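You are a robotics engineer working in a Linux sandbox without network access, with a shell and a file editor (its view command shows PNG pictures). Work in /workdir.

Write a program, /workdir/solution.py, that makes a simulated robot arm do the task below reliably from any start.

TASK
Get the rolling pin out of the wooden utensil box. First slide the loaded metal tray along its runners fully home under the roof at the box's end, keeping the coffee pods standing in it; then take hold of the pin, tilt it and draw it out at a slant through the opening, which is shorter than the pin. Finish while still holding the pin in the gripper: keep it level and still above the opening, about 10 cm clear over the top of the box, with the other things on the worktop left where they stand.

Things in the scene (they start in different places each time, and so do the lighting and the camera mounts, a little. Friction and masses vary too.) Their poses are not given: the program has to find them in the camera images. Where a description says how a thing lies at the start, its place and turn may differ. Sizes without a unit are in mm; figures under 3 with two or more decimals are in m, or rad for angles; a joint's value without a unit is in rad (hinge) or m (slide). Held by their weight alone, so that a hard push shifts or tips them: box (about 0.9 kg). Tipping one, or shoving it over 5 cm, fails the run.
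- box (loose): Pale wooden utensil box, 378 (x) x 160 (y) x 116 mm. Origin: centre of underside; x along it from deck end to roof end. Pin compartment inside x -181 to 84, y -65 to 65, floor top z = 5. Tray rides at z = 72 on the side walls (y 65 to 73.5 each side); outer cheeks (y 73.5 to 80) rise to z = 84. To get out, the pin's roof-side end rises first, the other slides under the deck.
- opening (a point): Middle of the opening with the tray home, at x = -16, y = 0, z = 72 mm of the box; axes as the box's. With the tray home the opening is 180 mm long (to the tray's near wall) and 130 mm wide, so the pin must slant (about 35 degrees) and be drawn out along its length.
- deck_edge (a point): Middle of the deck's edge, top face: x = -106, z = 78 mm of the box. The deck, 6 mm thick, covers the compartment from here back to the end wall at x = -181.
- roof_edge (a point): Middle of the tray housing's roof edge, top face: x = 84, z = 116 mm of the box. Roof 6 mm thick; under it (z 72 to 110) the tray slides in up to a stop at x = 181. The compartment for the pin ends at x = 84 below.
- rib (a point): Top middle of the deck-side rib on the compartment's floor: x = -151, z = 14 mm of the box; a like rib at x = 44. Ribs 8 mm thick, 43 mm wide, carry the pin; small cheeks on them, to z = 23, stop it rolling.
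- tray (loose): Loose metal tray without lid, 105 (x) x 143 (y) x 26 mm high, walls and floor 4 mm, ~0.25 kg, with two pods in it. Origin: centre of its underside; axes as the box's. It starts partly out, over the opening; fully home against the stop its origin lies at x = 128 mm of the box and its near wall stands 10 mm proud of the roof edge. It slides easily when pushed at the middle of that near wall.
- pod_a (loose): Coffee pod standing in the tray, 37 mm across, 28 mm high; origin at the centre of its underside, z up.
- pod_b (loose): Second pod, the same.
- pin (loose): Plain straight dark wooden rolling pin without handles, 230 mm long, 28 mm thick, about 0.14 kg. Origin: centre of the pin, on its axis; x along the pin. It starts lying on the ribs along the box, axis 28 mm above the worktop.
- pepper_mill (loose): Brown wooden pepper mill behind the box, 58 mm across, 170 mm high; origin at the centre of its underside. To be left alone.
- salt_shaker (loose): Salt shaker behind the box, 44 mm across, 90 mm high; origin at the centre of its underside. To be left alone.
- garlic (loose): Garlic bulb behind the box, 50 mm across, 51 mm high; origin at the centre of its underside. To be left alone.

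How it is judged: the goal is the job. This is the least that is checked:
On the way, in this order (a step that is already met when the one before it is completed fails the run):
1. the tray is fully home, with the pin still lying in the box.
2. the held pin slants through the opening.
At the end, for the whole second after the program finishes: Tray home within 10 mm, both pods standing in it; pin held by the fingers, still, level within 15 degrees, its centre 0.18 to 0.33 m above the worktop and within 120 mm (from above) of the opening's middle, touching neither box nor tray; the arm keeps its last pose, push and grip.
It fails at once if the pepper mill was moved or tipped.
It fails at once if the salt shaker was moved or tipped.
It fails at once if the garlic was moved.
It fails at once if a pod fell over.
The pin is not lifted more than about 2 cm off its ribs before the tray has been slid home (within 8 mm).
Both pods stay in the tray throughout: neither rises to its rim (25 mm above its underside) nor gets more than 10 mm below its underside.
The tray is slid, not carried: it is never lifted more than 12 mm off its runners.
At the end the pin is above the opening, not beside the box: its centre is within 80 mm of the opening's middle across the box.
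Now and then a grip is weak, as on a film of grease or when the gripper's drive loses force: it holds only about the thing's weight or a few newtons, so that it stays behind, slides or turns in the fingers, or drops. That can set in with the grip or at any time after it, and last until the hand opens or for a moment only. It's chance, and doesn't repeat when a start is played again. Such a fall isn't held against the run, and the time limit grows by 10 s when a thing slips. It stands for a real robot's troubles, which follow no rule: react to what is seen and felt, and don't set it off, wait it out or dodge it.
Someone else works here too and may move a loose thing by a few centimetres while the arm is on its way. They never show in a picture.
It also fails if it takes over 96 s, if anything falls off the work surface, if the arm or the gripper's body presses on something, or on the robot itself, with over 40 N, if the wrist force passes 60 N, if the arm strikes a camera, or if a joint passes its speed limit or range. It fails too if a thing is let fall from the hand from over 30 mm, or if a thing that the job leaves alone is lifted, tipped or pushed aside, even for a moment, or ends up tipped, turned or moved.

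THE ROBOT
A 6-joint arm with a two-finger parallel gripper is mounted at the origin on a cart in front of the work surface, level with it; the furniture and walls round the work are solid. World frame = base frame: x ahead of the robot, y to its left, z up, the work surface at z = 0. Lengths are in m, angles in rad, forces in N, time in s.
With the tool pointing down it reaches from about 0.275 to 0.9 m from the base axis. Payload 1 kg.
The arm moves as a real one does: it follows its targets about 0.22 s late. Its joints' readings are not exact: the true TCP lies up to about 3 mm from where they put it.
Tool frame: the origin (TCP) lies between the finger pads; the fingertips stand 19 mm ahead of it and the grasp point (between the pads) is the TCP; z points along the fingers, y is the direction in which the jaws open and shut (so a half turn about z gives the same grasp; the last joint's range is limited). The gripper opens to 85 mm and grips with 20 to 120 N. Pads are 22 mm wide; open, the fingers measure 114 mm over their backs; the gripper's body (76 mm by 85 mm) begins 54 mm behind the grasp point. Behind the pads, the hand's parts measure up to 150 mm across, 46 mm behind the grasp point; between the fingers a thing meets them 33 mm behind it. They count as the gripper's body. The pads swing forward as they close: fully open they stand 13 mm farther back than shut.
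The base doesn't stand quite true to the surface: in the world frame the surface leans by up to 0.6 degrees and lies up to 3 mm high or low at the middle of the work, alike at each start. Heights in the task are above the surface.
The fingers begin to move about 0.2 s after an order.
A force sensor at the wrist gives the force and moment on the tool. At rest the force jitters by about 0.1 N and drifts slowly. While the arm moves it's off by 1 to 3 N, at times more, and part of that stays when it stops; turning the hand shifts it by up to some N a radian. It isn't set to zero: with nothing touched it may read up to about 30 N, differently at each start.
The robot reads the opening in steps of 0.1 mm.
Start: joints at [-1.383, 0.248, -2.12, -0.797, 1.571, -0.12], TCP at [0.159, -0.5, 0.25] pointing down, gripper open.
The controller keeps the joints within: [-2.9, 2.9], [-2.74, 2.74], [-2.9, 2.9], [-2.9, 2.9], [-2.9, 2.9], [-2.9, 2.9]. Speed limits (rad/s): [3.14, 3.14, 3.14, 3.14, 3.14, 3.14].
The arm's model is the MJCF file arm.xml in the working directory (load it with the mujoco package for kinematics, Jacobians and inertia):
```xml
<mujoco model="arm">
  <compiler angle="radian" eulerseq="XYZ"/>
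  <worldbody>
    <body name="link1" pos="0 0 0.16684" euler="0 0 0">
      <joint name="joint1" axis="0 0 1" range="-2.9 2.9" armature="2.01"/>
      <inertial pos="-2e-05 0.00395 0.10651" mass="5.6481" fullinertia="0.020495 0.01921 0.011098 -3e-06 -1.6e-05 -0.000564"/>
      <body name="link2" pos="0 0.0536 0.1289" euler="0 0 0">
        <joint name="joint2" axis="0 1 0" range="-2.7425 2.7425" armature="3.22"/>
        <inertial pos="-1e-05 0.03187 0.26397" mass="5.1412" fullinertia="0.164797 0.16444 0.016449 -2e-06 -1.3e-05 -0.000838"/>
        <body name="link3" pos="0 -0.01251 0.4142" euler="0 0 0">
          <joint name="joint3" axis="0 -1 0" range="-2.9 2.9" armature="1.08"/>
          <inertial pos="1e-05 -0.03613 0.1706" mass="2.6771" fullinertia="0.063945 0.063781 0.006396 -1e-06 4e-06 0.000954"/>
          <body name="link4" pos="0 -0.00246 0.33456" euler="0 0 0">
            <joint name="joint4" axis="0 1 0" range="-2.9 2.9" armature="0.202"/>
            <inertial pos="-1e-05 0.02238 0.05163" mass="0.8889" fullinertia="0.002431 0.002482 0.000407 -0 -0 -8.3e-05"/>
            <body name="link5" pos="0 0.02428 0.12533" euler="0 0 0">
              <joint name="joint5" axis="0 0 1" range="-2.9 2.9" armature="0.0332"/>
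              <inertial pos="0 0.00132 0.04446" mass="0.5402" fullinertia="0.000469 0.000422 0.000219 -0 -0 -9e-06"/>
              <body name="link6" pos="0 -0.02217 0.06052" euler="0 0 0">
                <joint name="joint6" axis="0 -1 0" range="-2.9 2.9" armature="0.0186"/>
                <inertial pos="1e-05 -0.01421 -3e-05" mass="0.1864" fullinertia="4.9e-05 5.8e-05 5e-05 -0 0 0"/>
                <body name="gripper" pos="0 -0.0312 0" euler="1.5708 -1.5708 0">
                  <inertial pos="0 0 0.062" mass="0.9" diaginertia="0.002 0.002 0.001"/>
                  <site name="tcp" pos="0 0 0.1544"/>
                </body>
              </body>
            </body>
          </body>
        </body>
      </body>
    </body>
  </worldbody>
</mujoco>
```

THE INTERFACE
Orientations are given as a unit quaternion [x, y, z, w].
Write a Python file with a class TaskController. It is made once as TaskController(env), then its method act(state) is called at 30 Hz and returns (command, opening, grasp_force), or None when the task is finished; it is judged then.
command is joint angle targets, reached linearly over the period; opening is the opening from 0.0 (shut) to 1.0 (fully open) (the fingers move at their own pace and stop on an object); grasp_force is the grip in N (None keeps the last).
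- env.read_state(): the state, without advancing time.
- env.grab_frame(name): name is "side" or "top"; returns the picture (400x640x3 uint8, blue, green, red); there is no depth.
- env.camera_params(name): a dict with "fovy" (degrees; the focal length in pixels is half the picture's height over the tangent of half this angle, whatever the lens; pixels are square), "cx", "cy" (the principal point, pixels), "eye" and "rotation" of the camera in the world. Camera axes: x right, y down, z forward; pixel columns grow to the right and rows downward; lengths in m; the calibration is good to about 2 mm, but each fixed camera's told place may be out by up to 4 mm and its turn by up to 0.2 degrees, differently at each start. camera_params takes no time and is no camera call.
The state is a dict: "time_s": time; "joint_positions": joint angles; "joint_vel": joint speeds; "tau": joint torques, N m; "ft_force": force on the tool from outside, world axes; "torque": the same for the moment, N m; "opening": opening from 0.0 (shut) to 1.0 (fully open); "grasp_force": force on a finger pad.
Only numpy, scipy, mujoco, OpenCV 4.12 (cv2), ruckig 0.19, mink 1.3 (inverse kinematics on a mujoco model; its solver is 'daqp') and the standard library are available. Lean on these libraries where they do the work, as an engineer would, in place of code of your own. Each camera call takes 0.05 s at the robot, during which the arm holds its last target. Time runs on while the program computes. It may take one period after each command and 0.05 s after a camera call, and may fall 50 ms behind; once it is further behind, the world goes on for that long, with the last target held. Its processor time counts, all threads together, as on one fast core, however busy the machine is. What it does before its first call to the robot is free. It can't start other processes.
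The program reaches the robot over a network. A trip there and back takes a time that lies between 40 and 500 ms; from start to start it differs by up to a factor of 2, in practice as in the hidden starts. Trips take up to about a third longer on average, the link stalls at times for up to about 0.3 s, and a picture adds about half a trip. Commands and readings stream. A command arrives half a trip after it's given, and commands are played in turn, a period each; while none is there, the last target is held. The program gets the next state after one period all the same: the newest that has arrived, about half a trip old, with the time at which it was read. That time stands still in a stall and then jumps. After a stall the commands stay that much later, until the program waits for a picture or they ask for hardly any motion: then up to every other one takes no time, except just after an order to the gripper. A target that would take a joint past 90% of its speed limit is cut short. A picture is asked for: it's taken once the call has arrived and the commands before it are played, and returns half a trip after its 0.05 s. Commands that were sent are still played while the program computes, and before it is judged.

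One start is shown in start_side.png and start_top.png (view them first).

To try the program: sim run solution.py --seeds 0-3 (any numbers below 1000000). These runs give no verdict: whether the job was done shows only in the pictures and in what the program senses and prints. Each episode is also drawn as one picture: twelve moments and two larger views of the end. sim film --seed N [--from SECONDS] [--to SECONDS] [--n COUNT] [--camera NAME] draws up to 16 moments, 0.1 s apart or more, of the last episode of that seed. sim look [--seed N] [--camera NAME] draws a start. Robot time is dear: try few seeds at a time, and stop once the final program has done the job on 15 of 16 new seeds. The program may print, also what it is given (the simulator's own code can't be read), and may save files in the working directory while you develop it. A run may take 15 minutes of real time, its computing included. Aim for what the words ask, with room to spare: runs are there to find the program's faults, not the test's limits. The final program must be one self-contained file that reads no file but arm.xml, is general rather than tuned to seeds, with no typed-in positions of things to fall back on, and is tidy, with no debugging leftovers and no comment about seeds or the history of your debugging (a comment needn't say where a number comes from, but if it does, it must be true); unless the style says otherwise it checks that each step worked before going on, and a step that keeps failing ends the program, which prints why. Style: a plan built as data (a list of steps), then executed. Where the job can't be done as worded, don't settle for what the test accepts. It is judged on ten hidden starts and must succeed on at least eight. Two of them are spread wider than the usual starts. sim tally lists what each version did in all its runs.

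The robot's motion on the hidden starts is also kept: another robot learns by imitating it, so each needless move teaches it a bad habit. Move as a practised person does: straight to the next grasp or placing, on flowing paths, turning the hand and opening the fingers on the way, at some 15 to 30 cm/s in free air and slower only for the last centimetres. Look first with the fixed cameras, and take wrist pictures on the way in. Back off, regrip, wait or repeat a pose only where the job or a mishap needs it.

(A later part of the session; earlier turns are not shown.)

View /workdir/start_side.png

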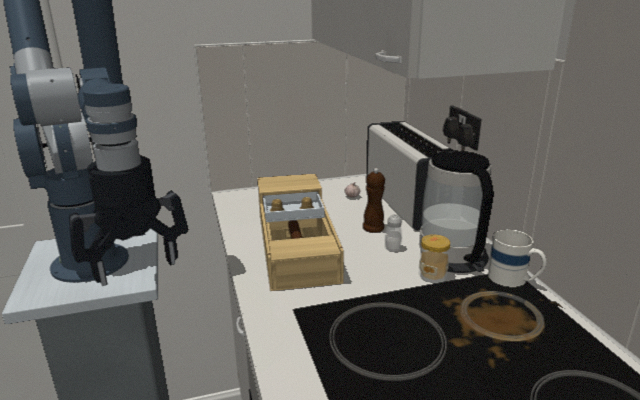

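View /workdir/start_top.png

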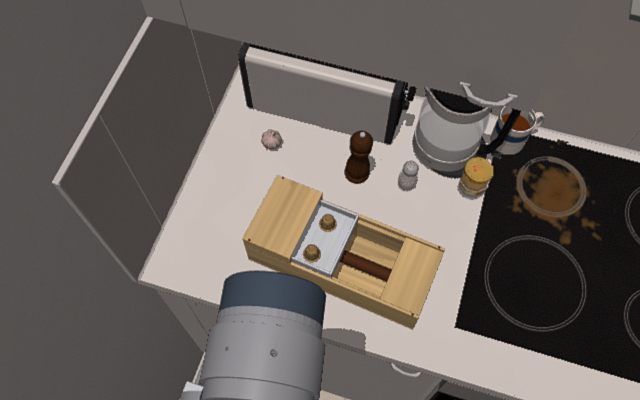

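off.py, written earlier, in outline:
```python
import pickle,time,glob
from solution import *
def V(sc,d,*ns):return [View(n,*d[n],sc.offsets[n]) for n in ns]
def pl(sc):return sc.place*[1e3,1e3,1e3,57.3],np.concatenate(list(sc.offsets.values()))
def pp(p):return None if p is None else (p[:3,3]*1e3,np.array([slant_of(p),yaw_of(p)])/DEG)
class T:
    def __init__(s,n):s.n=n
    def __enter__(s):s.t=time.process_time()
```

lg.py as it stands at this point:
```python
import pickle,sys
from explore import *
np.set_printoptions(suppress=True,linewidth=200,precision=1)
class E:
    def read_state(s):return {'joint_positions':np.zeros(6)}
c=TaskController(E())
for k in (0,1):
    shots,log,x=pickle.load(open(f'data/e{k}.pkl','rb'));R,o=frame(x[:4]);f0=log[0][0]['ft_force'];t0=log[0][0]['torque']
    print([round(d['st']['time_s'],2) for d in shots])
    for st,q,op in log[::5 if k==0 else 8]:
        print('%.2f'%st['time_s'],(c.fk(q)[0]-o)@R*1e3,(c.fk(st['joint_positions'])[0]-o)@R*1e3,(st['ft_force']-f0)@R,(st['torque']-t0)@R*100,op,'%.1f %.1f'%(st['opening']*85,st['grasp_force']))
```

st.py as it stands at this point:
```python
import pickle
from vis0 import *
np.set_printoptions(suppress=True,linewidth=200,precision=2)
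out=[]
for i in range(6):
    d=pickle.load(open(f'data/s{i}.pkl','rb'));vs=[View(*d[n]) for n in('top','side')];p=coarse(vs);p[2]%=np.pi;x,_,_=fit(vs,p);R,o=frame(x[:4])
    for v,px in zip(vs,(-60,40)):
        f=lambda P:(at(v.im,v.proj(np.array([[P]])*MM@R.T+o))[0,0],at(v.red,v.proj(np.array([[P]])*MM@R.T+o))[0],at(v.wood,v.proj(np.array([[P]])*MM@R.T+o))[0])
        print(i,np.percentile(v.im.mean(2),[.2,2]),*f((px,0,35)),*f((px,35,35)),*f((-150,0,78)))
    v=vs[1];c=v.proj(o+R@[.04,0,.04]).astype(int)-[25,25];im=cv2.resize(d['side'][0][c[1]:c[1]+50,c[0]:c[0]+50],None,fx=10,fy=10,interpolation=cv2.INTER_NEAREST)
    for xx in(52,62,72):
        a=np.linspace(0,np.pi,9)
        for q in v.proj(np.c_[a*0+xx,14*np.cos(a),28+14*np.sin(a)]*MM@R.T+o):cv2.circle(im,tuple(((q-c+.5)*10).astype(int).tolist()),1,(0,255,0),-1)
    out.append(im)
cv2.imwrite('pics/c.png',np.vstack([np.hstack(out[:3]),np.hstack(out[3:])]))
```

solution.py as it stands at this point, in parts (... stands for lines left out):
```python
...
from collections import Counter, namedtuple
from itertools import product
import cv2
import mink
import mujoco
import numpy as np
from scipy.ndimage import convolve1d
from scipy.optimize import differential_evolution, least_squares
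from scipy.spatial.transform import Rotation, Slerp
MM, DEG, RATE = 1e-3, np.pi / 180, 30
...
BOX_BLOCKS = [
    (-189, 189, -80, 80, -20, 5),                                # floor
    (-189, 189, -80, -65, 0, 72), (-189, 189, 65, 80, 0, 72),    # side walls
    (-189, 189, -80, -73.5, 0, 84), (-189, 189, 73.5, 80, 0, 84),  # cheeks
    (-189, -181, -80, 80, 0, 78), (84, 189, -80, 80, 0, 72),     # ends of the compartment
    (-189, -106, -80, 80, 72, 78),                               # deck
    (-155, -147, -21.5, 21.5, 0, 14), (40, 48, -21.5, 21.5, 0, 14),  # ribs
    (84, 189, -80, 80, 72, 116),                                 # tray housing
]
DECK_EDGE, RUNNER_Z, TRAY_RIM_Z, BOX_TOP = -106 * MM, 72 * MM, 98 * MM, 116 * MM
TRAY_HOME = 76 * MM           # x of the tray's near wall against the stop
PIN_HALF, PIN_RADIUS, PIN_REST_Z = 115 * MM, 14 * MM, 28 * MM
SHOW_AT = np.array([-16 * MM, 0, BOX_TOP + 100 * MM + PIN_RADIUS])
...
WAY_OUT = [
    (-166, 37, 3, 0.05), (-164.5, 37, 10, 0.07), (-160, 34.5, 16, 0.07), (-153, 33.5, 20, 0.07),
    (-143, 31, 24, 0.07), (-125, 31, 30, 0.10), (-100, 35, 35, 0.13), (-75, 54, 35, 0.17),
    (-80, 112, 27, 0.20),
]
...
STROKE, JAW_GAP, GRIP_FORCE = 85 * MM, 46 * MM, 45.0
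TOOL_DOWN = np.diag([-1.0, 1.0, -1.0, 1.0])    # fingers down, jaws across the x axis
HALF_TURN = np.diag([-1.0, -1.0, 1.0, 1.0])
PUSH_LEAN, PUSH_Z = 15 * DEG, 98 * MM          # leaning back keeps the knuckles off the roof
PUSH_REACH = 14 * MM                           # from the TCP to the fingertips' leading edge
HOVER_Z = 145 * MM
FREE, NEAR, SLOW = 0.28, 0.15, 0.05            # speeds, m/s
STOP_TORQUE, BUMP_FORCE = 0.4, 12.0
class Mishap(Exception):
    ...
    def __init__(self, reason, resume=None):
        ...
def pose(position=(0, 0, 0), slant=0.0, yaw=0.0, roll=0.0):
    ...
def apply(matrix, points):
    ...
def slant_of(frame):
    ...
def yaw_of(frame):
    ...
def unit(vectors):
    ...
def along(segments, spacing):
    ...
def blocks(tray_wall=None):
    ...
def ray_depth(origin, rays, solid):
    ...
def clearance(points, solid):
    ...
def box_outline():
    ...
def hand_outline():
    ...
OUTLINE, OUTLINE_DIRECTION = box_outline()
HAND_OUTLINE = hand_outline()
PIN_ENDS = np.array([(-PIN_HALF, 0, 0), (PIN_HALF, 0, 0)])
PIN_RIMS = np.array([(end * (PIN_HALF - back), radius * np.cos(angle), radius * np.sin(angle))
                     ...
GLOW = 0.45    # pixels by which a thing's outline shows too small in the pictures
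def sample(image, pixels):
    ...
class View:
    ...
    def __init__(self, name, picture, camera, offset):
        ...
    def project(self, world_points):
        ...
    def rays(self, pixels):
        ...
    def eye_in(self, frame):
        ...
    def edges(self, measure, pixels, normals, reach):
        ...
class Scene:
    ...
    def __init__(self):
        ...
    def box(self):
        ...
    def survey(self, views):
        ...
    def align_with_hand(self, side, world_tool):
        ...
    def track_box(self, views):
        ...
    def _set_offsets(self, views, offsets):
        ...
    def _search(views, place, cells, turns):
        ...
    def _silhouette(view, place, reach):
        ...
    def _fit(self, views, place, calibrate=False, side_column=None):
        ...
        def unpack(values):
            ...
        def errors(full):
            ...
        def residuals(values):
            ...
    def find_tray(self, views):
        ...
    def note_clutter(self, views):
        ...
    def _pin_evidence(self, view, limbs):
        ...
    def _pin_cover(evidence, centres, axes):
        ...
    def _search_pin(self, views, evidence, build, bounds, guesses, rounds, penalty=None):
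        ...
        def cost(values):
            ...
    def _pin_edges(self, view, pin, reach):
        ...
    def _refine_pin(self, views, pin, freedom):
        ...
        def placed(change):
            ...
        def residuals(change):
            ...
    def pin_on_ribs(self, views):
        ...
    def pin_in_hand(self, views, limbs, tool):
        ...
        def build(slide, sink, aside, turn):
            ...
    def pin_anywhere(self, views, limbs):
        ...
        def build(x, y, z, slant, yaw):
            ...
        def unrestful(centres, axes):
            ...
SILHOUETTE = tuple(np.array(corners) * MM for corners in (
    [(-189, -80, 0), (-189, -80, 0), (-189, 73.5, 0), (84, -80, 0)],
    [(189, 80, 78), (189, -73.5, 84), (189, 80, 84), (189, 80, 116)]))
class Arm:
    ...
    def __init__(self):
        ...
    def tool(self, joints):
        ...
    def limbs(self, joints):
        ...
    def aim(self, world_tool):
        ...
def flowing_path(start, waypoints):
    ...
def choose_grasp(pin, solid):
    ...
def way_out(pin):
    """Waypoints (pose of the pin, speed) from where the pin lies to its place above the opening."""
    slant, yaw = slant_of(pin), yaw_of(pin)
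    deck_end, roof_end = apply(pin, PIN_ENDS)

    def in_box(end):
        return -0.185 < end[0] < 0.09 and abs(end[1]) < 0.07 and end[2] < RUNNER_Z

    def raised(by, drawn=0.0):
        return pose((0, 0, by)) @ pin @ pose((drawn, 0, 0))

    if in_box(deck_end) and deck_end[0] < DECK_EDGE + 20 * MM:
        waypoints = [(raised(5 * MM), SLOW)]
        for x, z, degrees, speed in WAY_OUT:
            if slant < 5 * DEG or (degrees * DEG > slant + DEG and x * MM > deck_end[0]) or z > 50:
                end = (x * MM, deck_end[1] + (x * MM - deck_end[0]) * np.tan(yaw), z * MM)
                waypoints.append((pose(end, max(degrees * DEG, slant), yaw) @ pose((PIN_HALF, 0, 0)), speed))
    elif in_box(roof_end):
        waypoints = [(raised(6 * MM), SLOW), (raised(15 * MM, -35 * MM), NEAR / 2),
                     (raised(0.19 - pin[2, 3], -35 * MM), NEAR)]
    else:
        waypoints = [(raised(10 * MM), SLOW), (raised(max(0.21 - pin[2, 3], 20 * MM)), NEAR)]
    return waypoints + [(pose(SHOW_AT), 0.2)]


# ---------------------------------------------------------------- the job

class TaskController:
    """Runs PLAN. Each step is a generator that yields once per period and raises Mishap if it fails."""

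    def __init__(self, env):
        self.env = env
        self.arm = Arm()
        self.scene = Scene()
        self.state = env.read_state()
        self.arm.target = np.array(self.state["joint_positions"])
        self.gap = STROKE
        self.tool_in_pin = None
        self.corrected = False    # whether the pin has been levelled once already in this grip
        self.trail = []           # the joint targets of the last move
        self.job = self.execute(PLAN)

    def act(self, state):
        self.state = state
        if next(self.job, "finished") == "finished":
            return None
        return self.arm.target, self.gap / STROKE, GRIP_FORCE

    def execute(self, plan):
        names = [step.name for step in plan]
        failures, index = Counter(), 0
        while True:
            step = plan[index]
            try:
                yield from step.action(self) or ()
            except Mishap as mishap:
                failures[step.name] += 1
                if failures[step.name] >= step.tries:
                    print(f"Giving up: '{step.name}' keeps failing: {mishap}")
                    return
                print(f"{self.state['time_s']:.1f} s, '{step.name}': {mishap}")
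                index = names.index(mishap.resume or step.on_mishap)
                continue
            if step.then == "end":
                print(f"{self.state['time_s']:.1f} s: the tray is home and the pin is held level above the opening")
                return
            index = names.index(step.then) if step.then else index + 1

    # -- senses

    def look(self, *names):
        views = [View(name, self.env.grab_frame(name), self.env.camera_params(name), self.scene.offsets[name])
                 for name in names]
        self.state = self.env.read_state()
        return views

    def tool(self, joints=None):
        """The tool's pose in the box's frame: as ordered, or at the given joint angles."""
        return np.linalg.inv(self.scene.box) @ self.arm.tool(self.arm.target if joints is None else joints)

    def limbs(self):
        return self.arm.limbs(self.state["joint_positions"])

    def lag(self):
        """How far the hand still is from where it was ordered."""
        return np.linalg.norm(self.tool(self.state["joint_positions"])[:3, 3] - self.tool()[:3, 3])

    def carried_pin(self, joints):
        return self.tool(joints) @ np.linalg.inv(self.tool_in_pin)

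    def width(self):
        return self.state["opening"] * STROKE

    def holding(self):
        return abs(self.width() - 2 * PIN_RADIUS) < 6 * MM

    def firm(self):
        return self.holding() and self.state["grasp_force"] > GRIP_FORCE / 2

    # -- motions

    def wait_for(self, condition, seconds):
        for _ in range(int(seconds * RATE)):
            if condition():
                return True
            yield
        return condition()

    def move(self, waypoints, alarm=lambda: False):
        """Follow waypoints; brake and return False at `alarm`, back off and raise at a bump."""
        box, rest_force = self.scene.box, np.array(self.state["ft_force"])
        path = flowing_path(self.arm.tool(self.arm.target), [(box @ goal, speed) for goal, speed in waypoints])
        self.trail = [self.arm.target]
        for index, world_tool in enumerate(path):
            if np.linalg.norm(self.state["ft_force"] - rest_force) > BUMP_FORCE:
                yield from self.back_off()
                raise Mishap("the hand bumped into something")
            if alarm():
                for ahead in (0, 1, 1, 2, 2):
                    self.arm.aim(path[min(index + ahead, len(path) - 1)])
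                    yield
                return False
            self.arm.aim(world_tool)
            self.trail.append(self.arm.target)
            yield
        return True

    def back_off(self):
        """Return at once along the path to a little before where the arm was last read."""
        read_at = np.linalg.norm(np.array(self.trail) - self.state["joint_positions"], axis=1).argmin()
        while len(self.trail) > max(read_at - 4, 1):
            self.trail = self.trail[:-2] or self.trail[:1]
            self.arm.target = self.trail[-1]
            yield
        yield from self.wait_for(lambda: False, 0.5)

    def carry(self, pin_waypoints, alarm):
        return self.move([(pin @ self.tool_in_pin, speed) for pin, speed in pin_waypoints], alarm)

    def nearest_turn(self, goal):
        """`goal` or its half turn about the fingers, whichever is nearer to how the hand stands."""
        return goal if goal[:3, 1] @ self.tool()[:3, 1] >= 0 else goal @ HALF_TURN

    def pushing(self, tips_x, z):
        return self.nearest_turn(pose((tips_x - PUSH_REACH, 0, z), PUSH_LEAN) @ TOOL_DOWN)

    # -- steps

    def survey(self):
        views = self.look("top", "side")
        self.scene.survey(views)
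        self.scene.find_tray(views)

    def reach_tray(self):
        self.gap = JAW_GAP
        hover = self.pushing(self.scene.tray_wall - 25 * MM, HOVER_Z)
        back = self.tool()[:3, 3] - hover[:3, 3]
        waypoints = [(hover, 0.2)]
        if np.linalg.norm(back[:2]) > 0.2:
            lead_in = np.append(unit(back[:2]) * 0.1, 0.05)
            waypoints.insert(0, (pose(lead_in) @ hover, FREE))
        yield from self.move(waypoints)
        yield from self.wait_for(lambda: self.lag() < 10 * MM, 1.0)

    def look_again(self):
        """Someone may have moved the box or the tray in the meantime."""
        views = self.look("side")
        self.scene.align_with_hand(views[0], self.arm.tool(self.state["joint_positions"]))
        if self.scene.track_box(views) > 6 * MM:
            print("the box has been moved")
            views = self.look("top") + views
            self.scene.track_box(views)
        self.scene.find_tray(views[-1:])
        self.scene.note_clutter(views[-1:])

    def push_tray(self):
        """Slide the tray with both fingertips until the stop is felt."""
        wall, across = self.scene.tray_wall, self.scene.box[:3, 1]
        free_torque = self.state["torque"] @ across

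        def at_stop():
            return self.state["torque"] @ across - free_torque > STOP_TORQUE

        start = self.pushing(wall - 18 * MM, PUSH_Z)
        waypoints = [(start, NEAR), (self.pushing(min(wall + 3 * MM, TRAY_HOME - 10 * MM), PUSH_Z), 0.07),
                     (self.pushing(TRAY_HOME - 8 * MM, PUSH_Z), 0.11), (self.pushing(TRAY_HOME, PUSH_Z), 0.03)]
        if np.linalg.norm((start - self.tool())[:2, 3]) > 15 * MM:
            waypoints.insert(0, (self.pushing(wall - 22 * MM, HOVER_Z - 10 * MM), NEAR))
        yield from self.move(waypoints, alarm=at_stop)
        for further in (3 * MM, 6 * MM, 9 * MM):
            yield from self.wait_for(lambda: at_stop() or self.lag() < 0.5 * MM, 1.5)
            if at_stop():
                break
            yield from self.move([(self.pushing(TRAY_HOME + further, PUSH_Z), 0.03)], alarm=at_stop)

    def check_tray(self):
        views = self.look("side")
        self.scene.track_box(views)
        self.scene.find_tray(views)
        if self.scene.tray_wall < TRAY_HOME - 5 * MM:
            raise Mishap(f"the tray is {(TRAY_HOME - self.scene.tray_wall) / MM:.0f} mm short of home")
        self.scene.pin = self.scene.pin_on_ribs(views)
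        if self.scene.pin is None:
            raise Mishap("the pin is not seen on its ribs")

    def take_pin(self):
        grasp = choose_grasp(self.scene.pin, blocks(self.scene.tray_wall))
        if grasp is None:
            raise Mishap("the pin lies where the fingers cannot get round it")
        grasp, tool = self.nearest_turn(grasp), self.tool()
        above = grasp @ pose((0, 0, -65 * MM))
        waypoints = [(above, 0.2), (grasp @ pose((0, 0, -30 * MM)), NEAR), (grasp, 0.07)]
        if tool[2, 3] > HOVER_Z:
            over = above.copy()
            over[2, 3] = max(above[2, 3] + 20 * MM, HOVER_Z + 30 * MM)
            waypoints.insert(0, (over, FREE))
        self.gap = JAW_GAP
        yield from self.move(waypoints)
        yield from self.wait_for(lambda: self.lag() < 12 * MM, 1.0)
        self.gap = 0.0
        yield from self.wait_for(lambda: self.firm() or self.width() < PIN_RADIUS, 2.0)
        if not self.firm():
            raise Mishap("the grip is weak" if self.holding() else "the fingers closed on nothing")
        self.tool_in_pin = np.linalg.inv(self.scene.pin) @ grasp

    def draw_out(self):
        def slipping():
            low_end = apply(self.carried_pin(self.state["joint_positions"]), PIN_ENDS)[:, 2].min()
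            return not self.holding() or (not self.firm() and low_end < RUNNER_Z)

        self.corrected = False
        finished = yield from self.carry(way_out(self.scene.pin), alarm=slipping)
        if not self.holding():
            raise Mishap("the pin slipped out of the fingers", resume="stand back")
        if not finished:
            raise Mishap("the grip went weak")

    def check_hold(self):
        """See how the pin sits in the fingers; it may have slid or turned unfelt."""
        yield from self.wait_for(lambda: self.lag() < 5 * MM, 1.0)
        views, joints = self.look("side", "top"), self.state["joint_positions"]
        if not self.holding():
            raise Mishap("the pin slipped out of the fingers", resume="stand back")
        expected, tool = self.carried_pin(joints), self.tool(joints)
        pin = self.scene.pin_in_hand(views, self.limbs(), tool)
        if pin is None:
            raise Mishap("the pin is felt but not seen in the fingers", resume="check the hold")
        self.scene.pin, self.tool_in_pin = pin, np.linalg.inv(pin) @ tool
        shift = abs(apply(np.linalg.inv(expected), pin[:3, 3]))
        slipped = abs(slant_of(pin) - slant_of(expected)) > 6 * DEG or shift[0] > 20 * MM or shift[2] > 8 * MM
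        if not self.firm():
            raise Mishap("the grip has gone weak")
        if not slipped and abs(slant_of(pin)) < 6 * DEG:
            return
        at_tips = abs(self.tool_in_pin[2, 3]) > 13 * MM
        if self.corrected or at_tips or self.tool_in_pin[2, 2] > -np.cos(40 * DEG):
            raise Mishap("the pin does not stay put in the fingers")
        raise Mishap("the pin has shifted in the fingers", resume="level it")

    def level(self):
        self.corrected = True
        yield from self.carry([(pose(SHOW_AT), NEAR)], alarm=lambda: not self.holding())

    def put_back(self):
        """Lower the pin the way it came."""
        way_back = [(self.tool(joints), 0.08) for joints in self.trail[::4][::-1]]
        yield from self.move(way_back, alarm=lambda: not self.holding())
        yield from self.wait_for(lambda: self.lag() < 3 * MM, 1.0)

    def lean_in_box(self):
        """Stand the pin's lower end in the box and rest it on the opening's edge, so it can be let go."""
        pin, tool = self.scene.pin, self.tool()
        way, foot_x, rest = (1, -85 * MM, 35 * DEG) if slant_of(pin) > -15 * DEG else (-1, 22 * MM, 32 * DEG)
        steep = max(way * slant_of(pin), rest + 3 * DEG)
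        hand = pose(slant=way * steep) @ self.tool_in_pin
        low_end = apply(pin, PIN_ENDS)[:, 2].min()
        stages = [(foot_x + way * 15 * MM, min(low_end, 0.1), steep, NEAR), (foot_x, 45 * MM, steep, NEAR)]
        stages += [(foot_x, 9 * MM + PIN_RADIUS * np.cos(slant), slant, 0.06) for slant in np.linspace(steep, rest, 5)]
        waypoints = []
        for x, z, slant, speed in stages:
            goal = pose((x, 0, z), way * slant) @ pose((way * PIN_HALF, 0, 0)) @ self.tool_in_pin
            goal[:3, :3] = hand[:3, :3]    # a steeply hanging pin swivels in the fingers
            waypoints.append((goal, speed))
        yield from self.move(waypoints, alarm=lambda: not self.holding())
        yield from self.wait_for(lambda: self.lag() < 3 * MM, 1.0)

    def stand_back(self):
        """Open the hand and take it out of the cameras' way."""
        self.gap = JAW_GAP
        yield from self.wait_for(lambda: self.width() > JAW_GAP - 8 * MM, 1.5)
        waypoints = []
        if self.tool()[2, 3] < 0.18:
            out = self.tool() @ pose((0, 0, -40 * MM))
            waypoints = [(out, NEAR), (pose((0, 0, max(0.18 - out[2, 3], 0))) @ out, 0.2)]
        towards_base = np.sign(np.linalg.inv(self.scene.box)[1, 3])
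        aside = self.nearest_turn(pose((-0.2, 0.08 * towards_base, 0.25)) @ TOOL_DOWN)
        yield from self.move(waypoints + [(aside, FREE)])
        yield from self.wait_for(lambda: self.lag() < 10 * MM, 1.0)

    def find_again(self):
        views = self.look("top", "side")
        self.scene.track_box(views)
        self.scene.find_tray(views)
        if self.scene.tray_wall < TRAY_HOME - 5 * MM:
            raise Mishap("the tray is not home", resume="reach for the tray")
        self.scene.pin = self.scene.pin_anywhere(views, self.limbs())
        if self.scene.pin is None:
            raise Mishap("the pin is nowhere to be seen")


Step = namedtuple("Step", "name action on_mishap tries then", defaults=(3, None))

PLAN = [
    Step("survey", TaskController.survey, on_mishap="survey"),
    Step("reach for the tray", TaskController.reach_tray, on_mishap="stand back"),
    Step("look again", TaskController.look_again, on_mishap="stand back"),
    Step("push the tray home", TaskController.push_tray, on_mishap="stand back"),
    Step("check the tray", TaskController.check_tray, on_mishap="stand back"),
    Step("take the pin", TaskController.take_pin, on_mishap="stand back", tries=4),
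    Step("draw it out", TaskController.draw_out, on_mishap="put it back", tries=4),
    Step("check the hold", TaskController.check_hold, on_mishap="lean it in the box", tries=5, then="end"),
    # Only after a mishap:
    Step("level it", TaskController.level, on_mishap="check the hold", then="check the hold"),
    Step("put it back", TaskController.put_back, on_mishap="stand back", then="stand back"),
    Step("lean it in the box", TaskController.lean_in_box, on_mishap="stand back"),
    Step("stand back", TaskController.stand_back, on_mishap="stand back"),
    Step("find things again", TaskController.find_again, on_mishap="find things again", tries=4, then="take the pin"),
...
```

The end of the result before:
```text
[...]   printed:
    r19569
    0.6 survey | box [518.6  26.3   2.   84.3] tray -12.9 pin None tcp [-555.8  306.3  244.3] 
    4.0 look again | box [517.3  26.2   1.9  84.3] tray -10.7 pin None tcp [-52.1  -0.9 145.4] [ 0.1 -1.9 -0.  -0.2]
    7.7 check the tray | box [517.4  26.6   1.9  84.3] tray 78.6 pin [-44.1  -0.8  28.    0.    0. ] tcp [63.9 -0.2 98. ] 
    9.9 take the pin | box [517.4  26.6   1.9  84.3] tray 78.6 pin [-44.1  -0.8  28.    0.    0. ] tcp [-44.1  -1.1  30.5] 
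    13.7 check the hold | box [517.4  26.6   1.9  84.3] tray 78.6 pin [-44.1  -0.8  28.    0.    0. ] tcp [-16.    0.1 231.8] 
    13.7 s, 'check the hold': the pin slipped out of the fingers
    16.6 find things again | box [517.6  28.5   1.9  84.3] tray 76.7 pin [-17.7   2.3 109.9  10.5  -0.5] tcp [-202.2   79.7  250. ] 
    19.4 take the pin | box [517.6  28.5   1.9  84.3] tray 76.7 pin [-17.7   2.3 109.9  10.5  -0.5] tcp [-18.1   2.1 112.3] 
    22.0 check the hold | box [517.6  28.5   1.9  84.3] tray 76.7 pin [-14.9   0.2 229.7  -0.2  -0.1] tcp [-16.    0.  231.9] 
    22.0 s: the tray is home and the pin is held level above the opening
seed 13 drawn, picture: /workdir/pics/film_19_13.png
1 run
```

```bash
cd /workdir; export OMP_NUM_THREADS=1 OPENBLAS_NUM_THREADS=1; cat > rp.py <<'E'
from off import *
import sys
def replay(name,draw=True,steps=('check the tray','find things again','check the hold')):
    S,log=pickle.load(open(f'data/{name}.pkl','rb'));sc=Scene();ims=[]
    for d in S:
        vs=V(sc,d,*[n for n in('top','side') if n in d]);q=d['st']['joint_positions'];p=None;t=time.process_time()
        if d['step']=='survey':sc.survey(vs);sc.find_tray(vs);continue
        if d['step']=='look again':
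            if 'side' in d:sc.align_with_hand(vs[0],arm.tool(q));sc.track_box(vs);sc.find_tray(vs);sc.note_clutter(vs)
            continue
        if d['step']!='check the hold':sc.track_box(vs);sc.find_tray(vs)
        if d['step'] not in steps:continue
        sc.debug=None
        if d['step']=='check the tray':p=sc.pin_on_ribs(vs)
        elif d['step']=='check the hold':
            if d['st']['opening']<.2:continue
            p=sc.pin_in_hand(vs[::-1],arm.limbs(q),np.linalg.inv(sc.box)@arm.tool(q))
        else:p=sc.pin_anywhere(vs,arm.limbs(q))
        print(name,d['step'],'%.1f'%d['st']['time_s'],pp(p),np.array(sc.debug),'%.2f'%(time.process_time()-t))
        if len(vs)==1:vs=vs*2
        r=[]
        for v in vs:
            c=v.project(apply(sc.box,np.array([-.03,0,.07 if d['step']!='check the hold' else .18]))).astype(int)-[75,55];c=np.maximum(c,0);im=cv2.resize(v.picture.astype('u1')[c[1]:c[1]+110,c[0]:c[0]+150],None,fx=3,fy=3,interpolation=cv2.INTER_CUBIC)
            if p is not None:cv2.polylines(im,[cv2.convexHull(((v.project(apply(sc.box@p,PIN_RIMS))-c+.5)*3).astype('i4'))],True,(0,255,0),1)
            cv2.putText(im,name+' %.1f'%d['st']['time_s'],(3,15),0,.5,(255,0,0));r.append(im)
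        ims.append(np.hstack(r))
    return ims
if __name__=='__main__':
    steps=('check the tray','find things again','check the hold') if sys.argv[1]!='-f' else ('find things again',)
    ims=sum((replay(n,steps=steps) for n in sys.argv[1:] if n[0]=='r'),[])
    if len(ims)%2:ims.append(ims[0]*0)
    cv2.imwrite('pics/c.png',np.vstack([np.hstack(ims[i:i+2]) for i in range(0,len(ims),2)]))
E
python3 rp.py r39656 r08045
cat > lg.py <<'E'
from off import *
import sys
S,log=pickle.load(open(f'data/{sys.argv[1]}.pkl','rb'));f0=log[0][0]['ft_force'];t0=log[0][0]['torque'];n=0
for st,r,step,place in log:
    if float(sys.argv[2])<st['time_s']<float(sys.argv[3]):
        n+=1
        if n%int(sys.argv[4]):continue
        B=pose(place[:3],yaw=place[3]);I=np.linalg.inv(B);R=B[:3,:3]
        print('%.2f'%st['time_s'],step[:9],(I@arm.tool(r[0]))[:3,3]*1e3,(I@arm.tool(st['joint_positions']))[:3,3]*1e3,(st['ft_force']-f0)@R,(st['torque']-t0)@R*100,'%.0f %.1f %.1f'%(r[1]*85,st['opening']*85,st['grasp_force']))
E
python3 lg.py r08045 9.2 11 2;python3 lg.py r08045 16.8 19 2
```

View /workdir/pics/c.png

```text
r39656 check the tray 8.3 None 3 0.03
r39656 find things again 11.8 (array([-43.1,  -0.2,  28.8]), array([-0.9,  0.3])) [ 306.4   19.4  307.4 1021. ] 0.40
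r39656 find things again 21.8 (array([-47.2,   4. ,  40.3]), array([-7.1, -2.8])) [292.5  17.2 293.9 997. ] 0.23
r39656 check the hold 29.7 (array([-16. ,  -1.2, 214.4]), array([0.9, 0.3])) [ 424.9   39.1  428.  1674. ] 0.06
r39656 find things again 36.0 (array([-22.7,  22.1,  56. ]), array([-18. ,  -5.1])) [ 325.4   20.7  326.6 1065. ] 0.30
r39656 find things again 43.6 (array([-33.7,  36.4,  38.6]), array([-9.7,  6.8])) [223.   16.  225.1 832. ] 0.26
r39656 find things again 51.1 (array([-41.1,  46.4,  41.1]), array([-9.2,  2.3])) [133.5   9.5 135.8 641. ] 0.26
r39656 find things again 52.8 (array([-44.5,  40.7,  26.3]), array([-0.4,  5.6])) [137.2  10.1 139.4 653. ] 0.24
r08045 check the tray 7.3 (array([-55.1,  -0.5,  28. ]), array([0., 0.])) 23 0.02
r08045 find things again 14.2 (array([-53.2,   3.9,  41.2]), array([-7. , -1.9])) [ 297.8   31.   300.5 1121. ] 0.31
r08045 find things again 22.2 (array([-42.7,  12.4,  62.3]), array([-22.3,  -8.5])) [ 296.8   40.4  300.3 1131. ] 0.32
r08045 find things again 28.7 (array([-52.6,   1.5,  31.3]), array([-1.6, -0.7])) [285.1  16.7 287.7 934. ] 0.27
r08045 check the hold 35.4 (array([-16.7,   0.3, 225.9]), array([1.2, 0.3])) [ 520.4   38.3  526.8 1938. ] 0.07
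9.23 take the  [-55.1  -0.5  30. ] [-54.8  -0.1  33.4] [-0.5 -0.2  0.2] [-0.4 -0.5 -1.9] 0 46.0 0.0
9.30 take the  [-55.1  -0.5  30. ] [-54.9  -0.3  31.9] [0.1 0.3 0. ] [ 0.   0.6 -2.5] 0 46.0 0.0
9.37 take the  [-55.1  -0.5  30. ] [-54.9  -0.5  31.1] [-0.1  0.3  0. ] [-0.9 -0.6 -2.3] 0 46.0 0.0
9.43 take the  [-55.1  -0.5  30. ] [-55.   -0.6  30.8] [0.2 0.2 0.2] [ 1.9 -0.8 -1. ] 0 46.0 0.0
9.50 take the  [-55.1  -0.5  30. ] [-55.   -0.6  30.5] [-0.  -0.1  0. ] [ 0.8 -0.8 -1.3] 0 44.6 0.0
9.57 take the  [-55.1  -0.5  30. ] [-55.   -0.7  30.4] [-0.1  0.2  0.1] [ 0.2 -0.1 -1.2] 0 34.1 0.0
9.63 draw it o [-55.1  -0.5  30. ] [-55.   -0.7  30.5] [0.2 0.  1.1] [-8.6 -0.9  1.4] 0 26.6 45.1
9.70 draw it o [-55.1  -0.5  30.2] [-55.   -0.8  30.5] [-0.1  0.6  2.6] [ 9.  -0.  -0.4] 0 26.4 44.2
9.76 draw it o [-55.   -0.5  31. ] [-55.   -0.8  30.5] [-0.   0.9  2.8] [13.1  1.2  0.2] 0 26.4 44.2
9.82 draw it o [-54.9  -0.5  32.6] [-55.   -0.8  30.4] [0.1 0.7 2.6] [12.8 -2.7 -9.8] 0 26.4 44.3
9.90 draw it o [-54.5  -0.5  35.1] [-55.   -0.8  30.3] [-0.1  0.3  1.9] [ 2.2 -2.1 -5.2] 0 27.2 16.9
9.97 draw it o [-54.1  -0.5  36.5] [-55.   -0.8  30.2] [0.1 0.3 1.6] [-2.1 -1.7 -4.3] 0 27.4 11.2
10.03 draw it o [-53.7  -0.5  38. ] [-55.   -0.8  30.2] [0.  0.2 1.2] [-2.8 -2.3 -5. ] 0 27.5 10.7
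10.11 put it ba [-53.8  -0.5  37.9] [-55.   -0.8  30.2] [0.1 0.2 1.2] [-2.7 -1.6 -4.6] 0 27.5 10.7
10.17 put it ba [-53.9  -0.5  37.3] [-55.   -0.8  30.2] [0.2 0.1 1.2] [-3.7 -4.2 -6. ] 0 27.5 10.7
10.24 put it ba [-54.2  -0.5  35.7] [-55.3  -0.6  30.7] [-0.1  0.1 -1.3] [ 4.1  1.5 -1. ] 0 27.5 10.4
10.30 put it ba [-54.5  -0.5  33.6] [-54.9  -1.4  32.5] [-0.6 -0.3 -0.9] [ 1.2  0.5 -0. ] 0 27.5 10.0
10.37 put it ba [-54.8  -0.5  31.6] [-54.6  -1.9  34.8] [-0.2  0.4 -1.4] [ 0.8  1.8 -2.1] 0 27.5 9.6
10.43 put it ba [-55.   -0.5  30.4] [-54.4  -1.8  36.2] [ 0.1 -0.  -0.6] [-1.7  1.8 -1.7] 0 27.5 9.3
10.51 put it ba [-55.1  -0.5  30. ] [-54.2  -1.5  37.1] [ 0.2 -0.3 -0.6] [-2.   0.3 -1.9] 0 27.5 9.1
10.57 put it ba [-55.1  -0.5  30. ] [-54.2  -1.4  37.1] [ 0.  -0.1  0.3] [-1.2  2.7 -1.7] 0 27.5 9.2
10.63 put it ba [-55.1  -0.5  30. ] [-54.2  -1.4  37.1] [-0.1  0.2  0.6] [ 4.3  2.2 -1.6] 0 27.5 9.2
10.70 put it ba [-55.1  -0.5  30. ] [-54.6  -1.2  36.1] [ 0.6 -0.5  1.6] [-11.8  -5.8  -2.2] 0 27.4 10.2
10.76 put it ba [-55.1  -0.5  30. ] [-55.4  -0.3  34.2] [0.1 0.2 0.7] [-6.2 -4.1 -0.3] 0 27.4 10.7
10.83 stand bac [-55.1  -0.5  30. ] [-56.    0.1  32.4] [-0.1 -0.2  1.1] [-8.5 -2.7  0.3] 46 27.4 11.1
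10.89 stand bac [-55.1  -0.5  30. ] [-56.    0.6  31.2] [-0.3  0.3  0.9] [-5.1  0.7 -0.1] 46 27.4 11.4
10.97 stand bac [-55.1  -0.5  30. ] [-55.9   0.6  30.3] [-0.3  0.2  1.1] [ 8.3  4.3 -0.6] 46 27.4 11.6
16.87 take the  [-53.    3.9  43.1] [-52.4   3.2  44.8] [ 0.4 -0.1  0.4] [-1.  -9.1 -0.4] 0 46.0 0.0
16.93 take the  [-53.    3.9  43.1] [-52.6   3.3  44.2] [0.2 0.1 0.3] [-2.2 -9.1 -2. ] 0 46.0 0.0
16.99 take the  [-53.    3.9  43.1] [-52.7   3.4  43.9] [ 0.  -0.   0.1] [-1.4 -8.8 -1.5] 0 46.0 0.0
17.06 take the  [-53.    3.9  43.1] [-52.8   3.5  43.7] [-0.2  0.1  0.1] [-1.3 -8.5 -1.6] 0 44.6 0.0
17.12 take the  [-53.    3.9  43.1] [-52.9   3.5  43.6] [-0.1  0.1  0. ] [-3.4 -9.5 -0.2] 0 35.2 0.1
17.20 draw it o [-53.    3.9  43.2] [-53.    2.7  44.2] [-0.6 -1.3  1.4] [-32.4  -5.8  10.6] 0 25.9 44.0
17.26 draw it o [-53.    3.9  43.4] [-53.    2.7  44.2] [-0.  -0.8  3.1] [-22.4  -3.4  10. ] 0 25.9 44.2
17.33 draw it o [-53.    3.9  44.1] [-53.    2.7  44.2] [-0.1 -0.9  3.1] [-18.9  -3.3  10.1] 0 25.9 44.2
17.39 draw it o [-53.    3.9  45.2] [-53.    2.7  44.2] [-0.  -0.9  3.7] [-21.4  -3.    9.4] 0 25.9 44.3
17.47 draw it o [-52.9   3.9  46.4] [-53.    2.7  44.2] [-0.  -1.1  4.2] [-27.9  -3.9  10.6] 0 25.9 44.3
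17.52 draw it o [-52.8   3.9  47.2] [-53.    2.7  44.2] [ 0.1 -1.5  4.7] [-30.8  -3.5  21.1] 0 25.9 44.3
17.60 draw it o [-52.6   3.9  47.3] [-53.    2.7  44.2] [ 0.3 -1.9  4.4] [-39.   -5.1  24.6] 0 25.9 43.9
17.66 draw it o [-52.4   3.9  47. ] [-53.    2.7  44.1] [ 0.1 -2.9  2.7] [-61.3  -8.9  24.7] 0 26.7 24.6
17.73 draw it o [-52.2   3.9  46.7] [-53.    2.8  44.1] [ 0.3 -3.4  2.7] [-69.6 -14.5  27. ] 0 26.8 23.7
17.79 draw it o [-52.    3.9  46.3] [-53.1   3.2  44. ] [ 0.6 -4.2  3.1] [-73.8 -11.   27.1] 0 26.8 23.6
17.86 draw it o [-51.8   3.9  45.9] [-53.2   4.5  44.1] [-0.7 -2.3  1.3] [-55.9  -5.3  19.2] 0 26.8 23.1
17.92 draw it o [-51.6   3.9  45.8] [-53.1   5.3  44.3] [-0.2 -1.5  0.6] [-47.9  -4.1  15.1] 0 26.8 22.3
18.00 draw it o [-51.6   3.9  46. ] [-53.1   5.4  44.9] [-0.8 -2.7  0.8] [-58.1   2.6  13.7] 0 26.8 21.0
18.06 draw it o [-51.5   3.9  46.4] [-53.    5.4  45.1] [-0.9 -1.5  0.9] [-39.    8.4  12.5] 0 26.8 20.2
18.12 put it ba [-51.5   3.9  46.4] [-52.9   5.4  45.6] [-1.1 -0.8 -0.2] [-27.4  14.1  13. ] 0 25.6 44.2
18.19 put it ba [-51.5   3.9  46.4] [-52.8   5.1  46.2] [-1.2 -0.   0.1] [-6.5 25.5  2.8] 0 25.6 44.3
18.26 put it ba [-51.6   3.9  46.3] [-52.6   4.5  46.7] [-0.3  0.1  0.8] [ 6.3 36.1 -4.7] 0 25.6 44.3
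18.32 put it ba [-51.8   3.9  46.4] [-52.8   4.3  46.7] [-1.   0.9  2.3] [14.4 53.  -7.1] 0 25.6 44.4
18.39 put it ba [-52.    3.9  46.5] [-53.    4.1  46.7] [-1.9  1.1  3. ] [ 22.9  71.7 -10.3] 0 25.6 44.5
18.46 put it ba [-52.3   3.9  46.5] [-53.    3.8  46.8] [-2.   1.3  2.8] [17.8 81.5 -8.5] 0 25.6 44.6
18.52 put it ba [-52.6   3.9  46. ] [-52.8   3.6  46.9] [-2.3  0.9  3.8] [14.9 87.4 -7. ] 0 25.6 44.7
18.59 put it ba [-52.8   3.9  45.1] [-52.7   3.5  46.8] [-2.   0.7  3.7] [10.8 92.4 -5.3] 0 25.6 44.7
18.65 put it ba [-52.9   3.9  44.1] [-52.5   3.5  46.9] [-0.9  0.5  4. ] [ 5.  59.8 -3.4] 0 25.6 44.7
18.73 put it ba [-53.    3.9  43.4] [-52.3   3.9  46.8] [ 0.5 -0.5  4.1] [-23.5  25.4  10.2] 0 25.6 44.7
18.79 put it ba [-53.    3.9  43.2] [-52.2   4.6  45.8] [ 1.1 -0.9  2.9] [-22.8  16.7   7.1] 0 25.6 44.6
18.85 stand bac [-53.    3.9  43.1] [-52.    4.9  45.4] [1.  0.3 6.5] [9.1 7.6 2.6] 46 25.6 44.9
18.93 stand bac [-53.    3.9  43.1] [-51.6   4.9  45.3] [ 1.   2.5 10.6] [48.8 -4.3  0.6] 46 25.6 45.2
18.99 stand bac [-53.    3.9  43.1] [-51.3   4.8  45.2] [ 0.9  4.6 15. ] [99.5 -9.7 -6.2] 46 25.6 45.6
```

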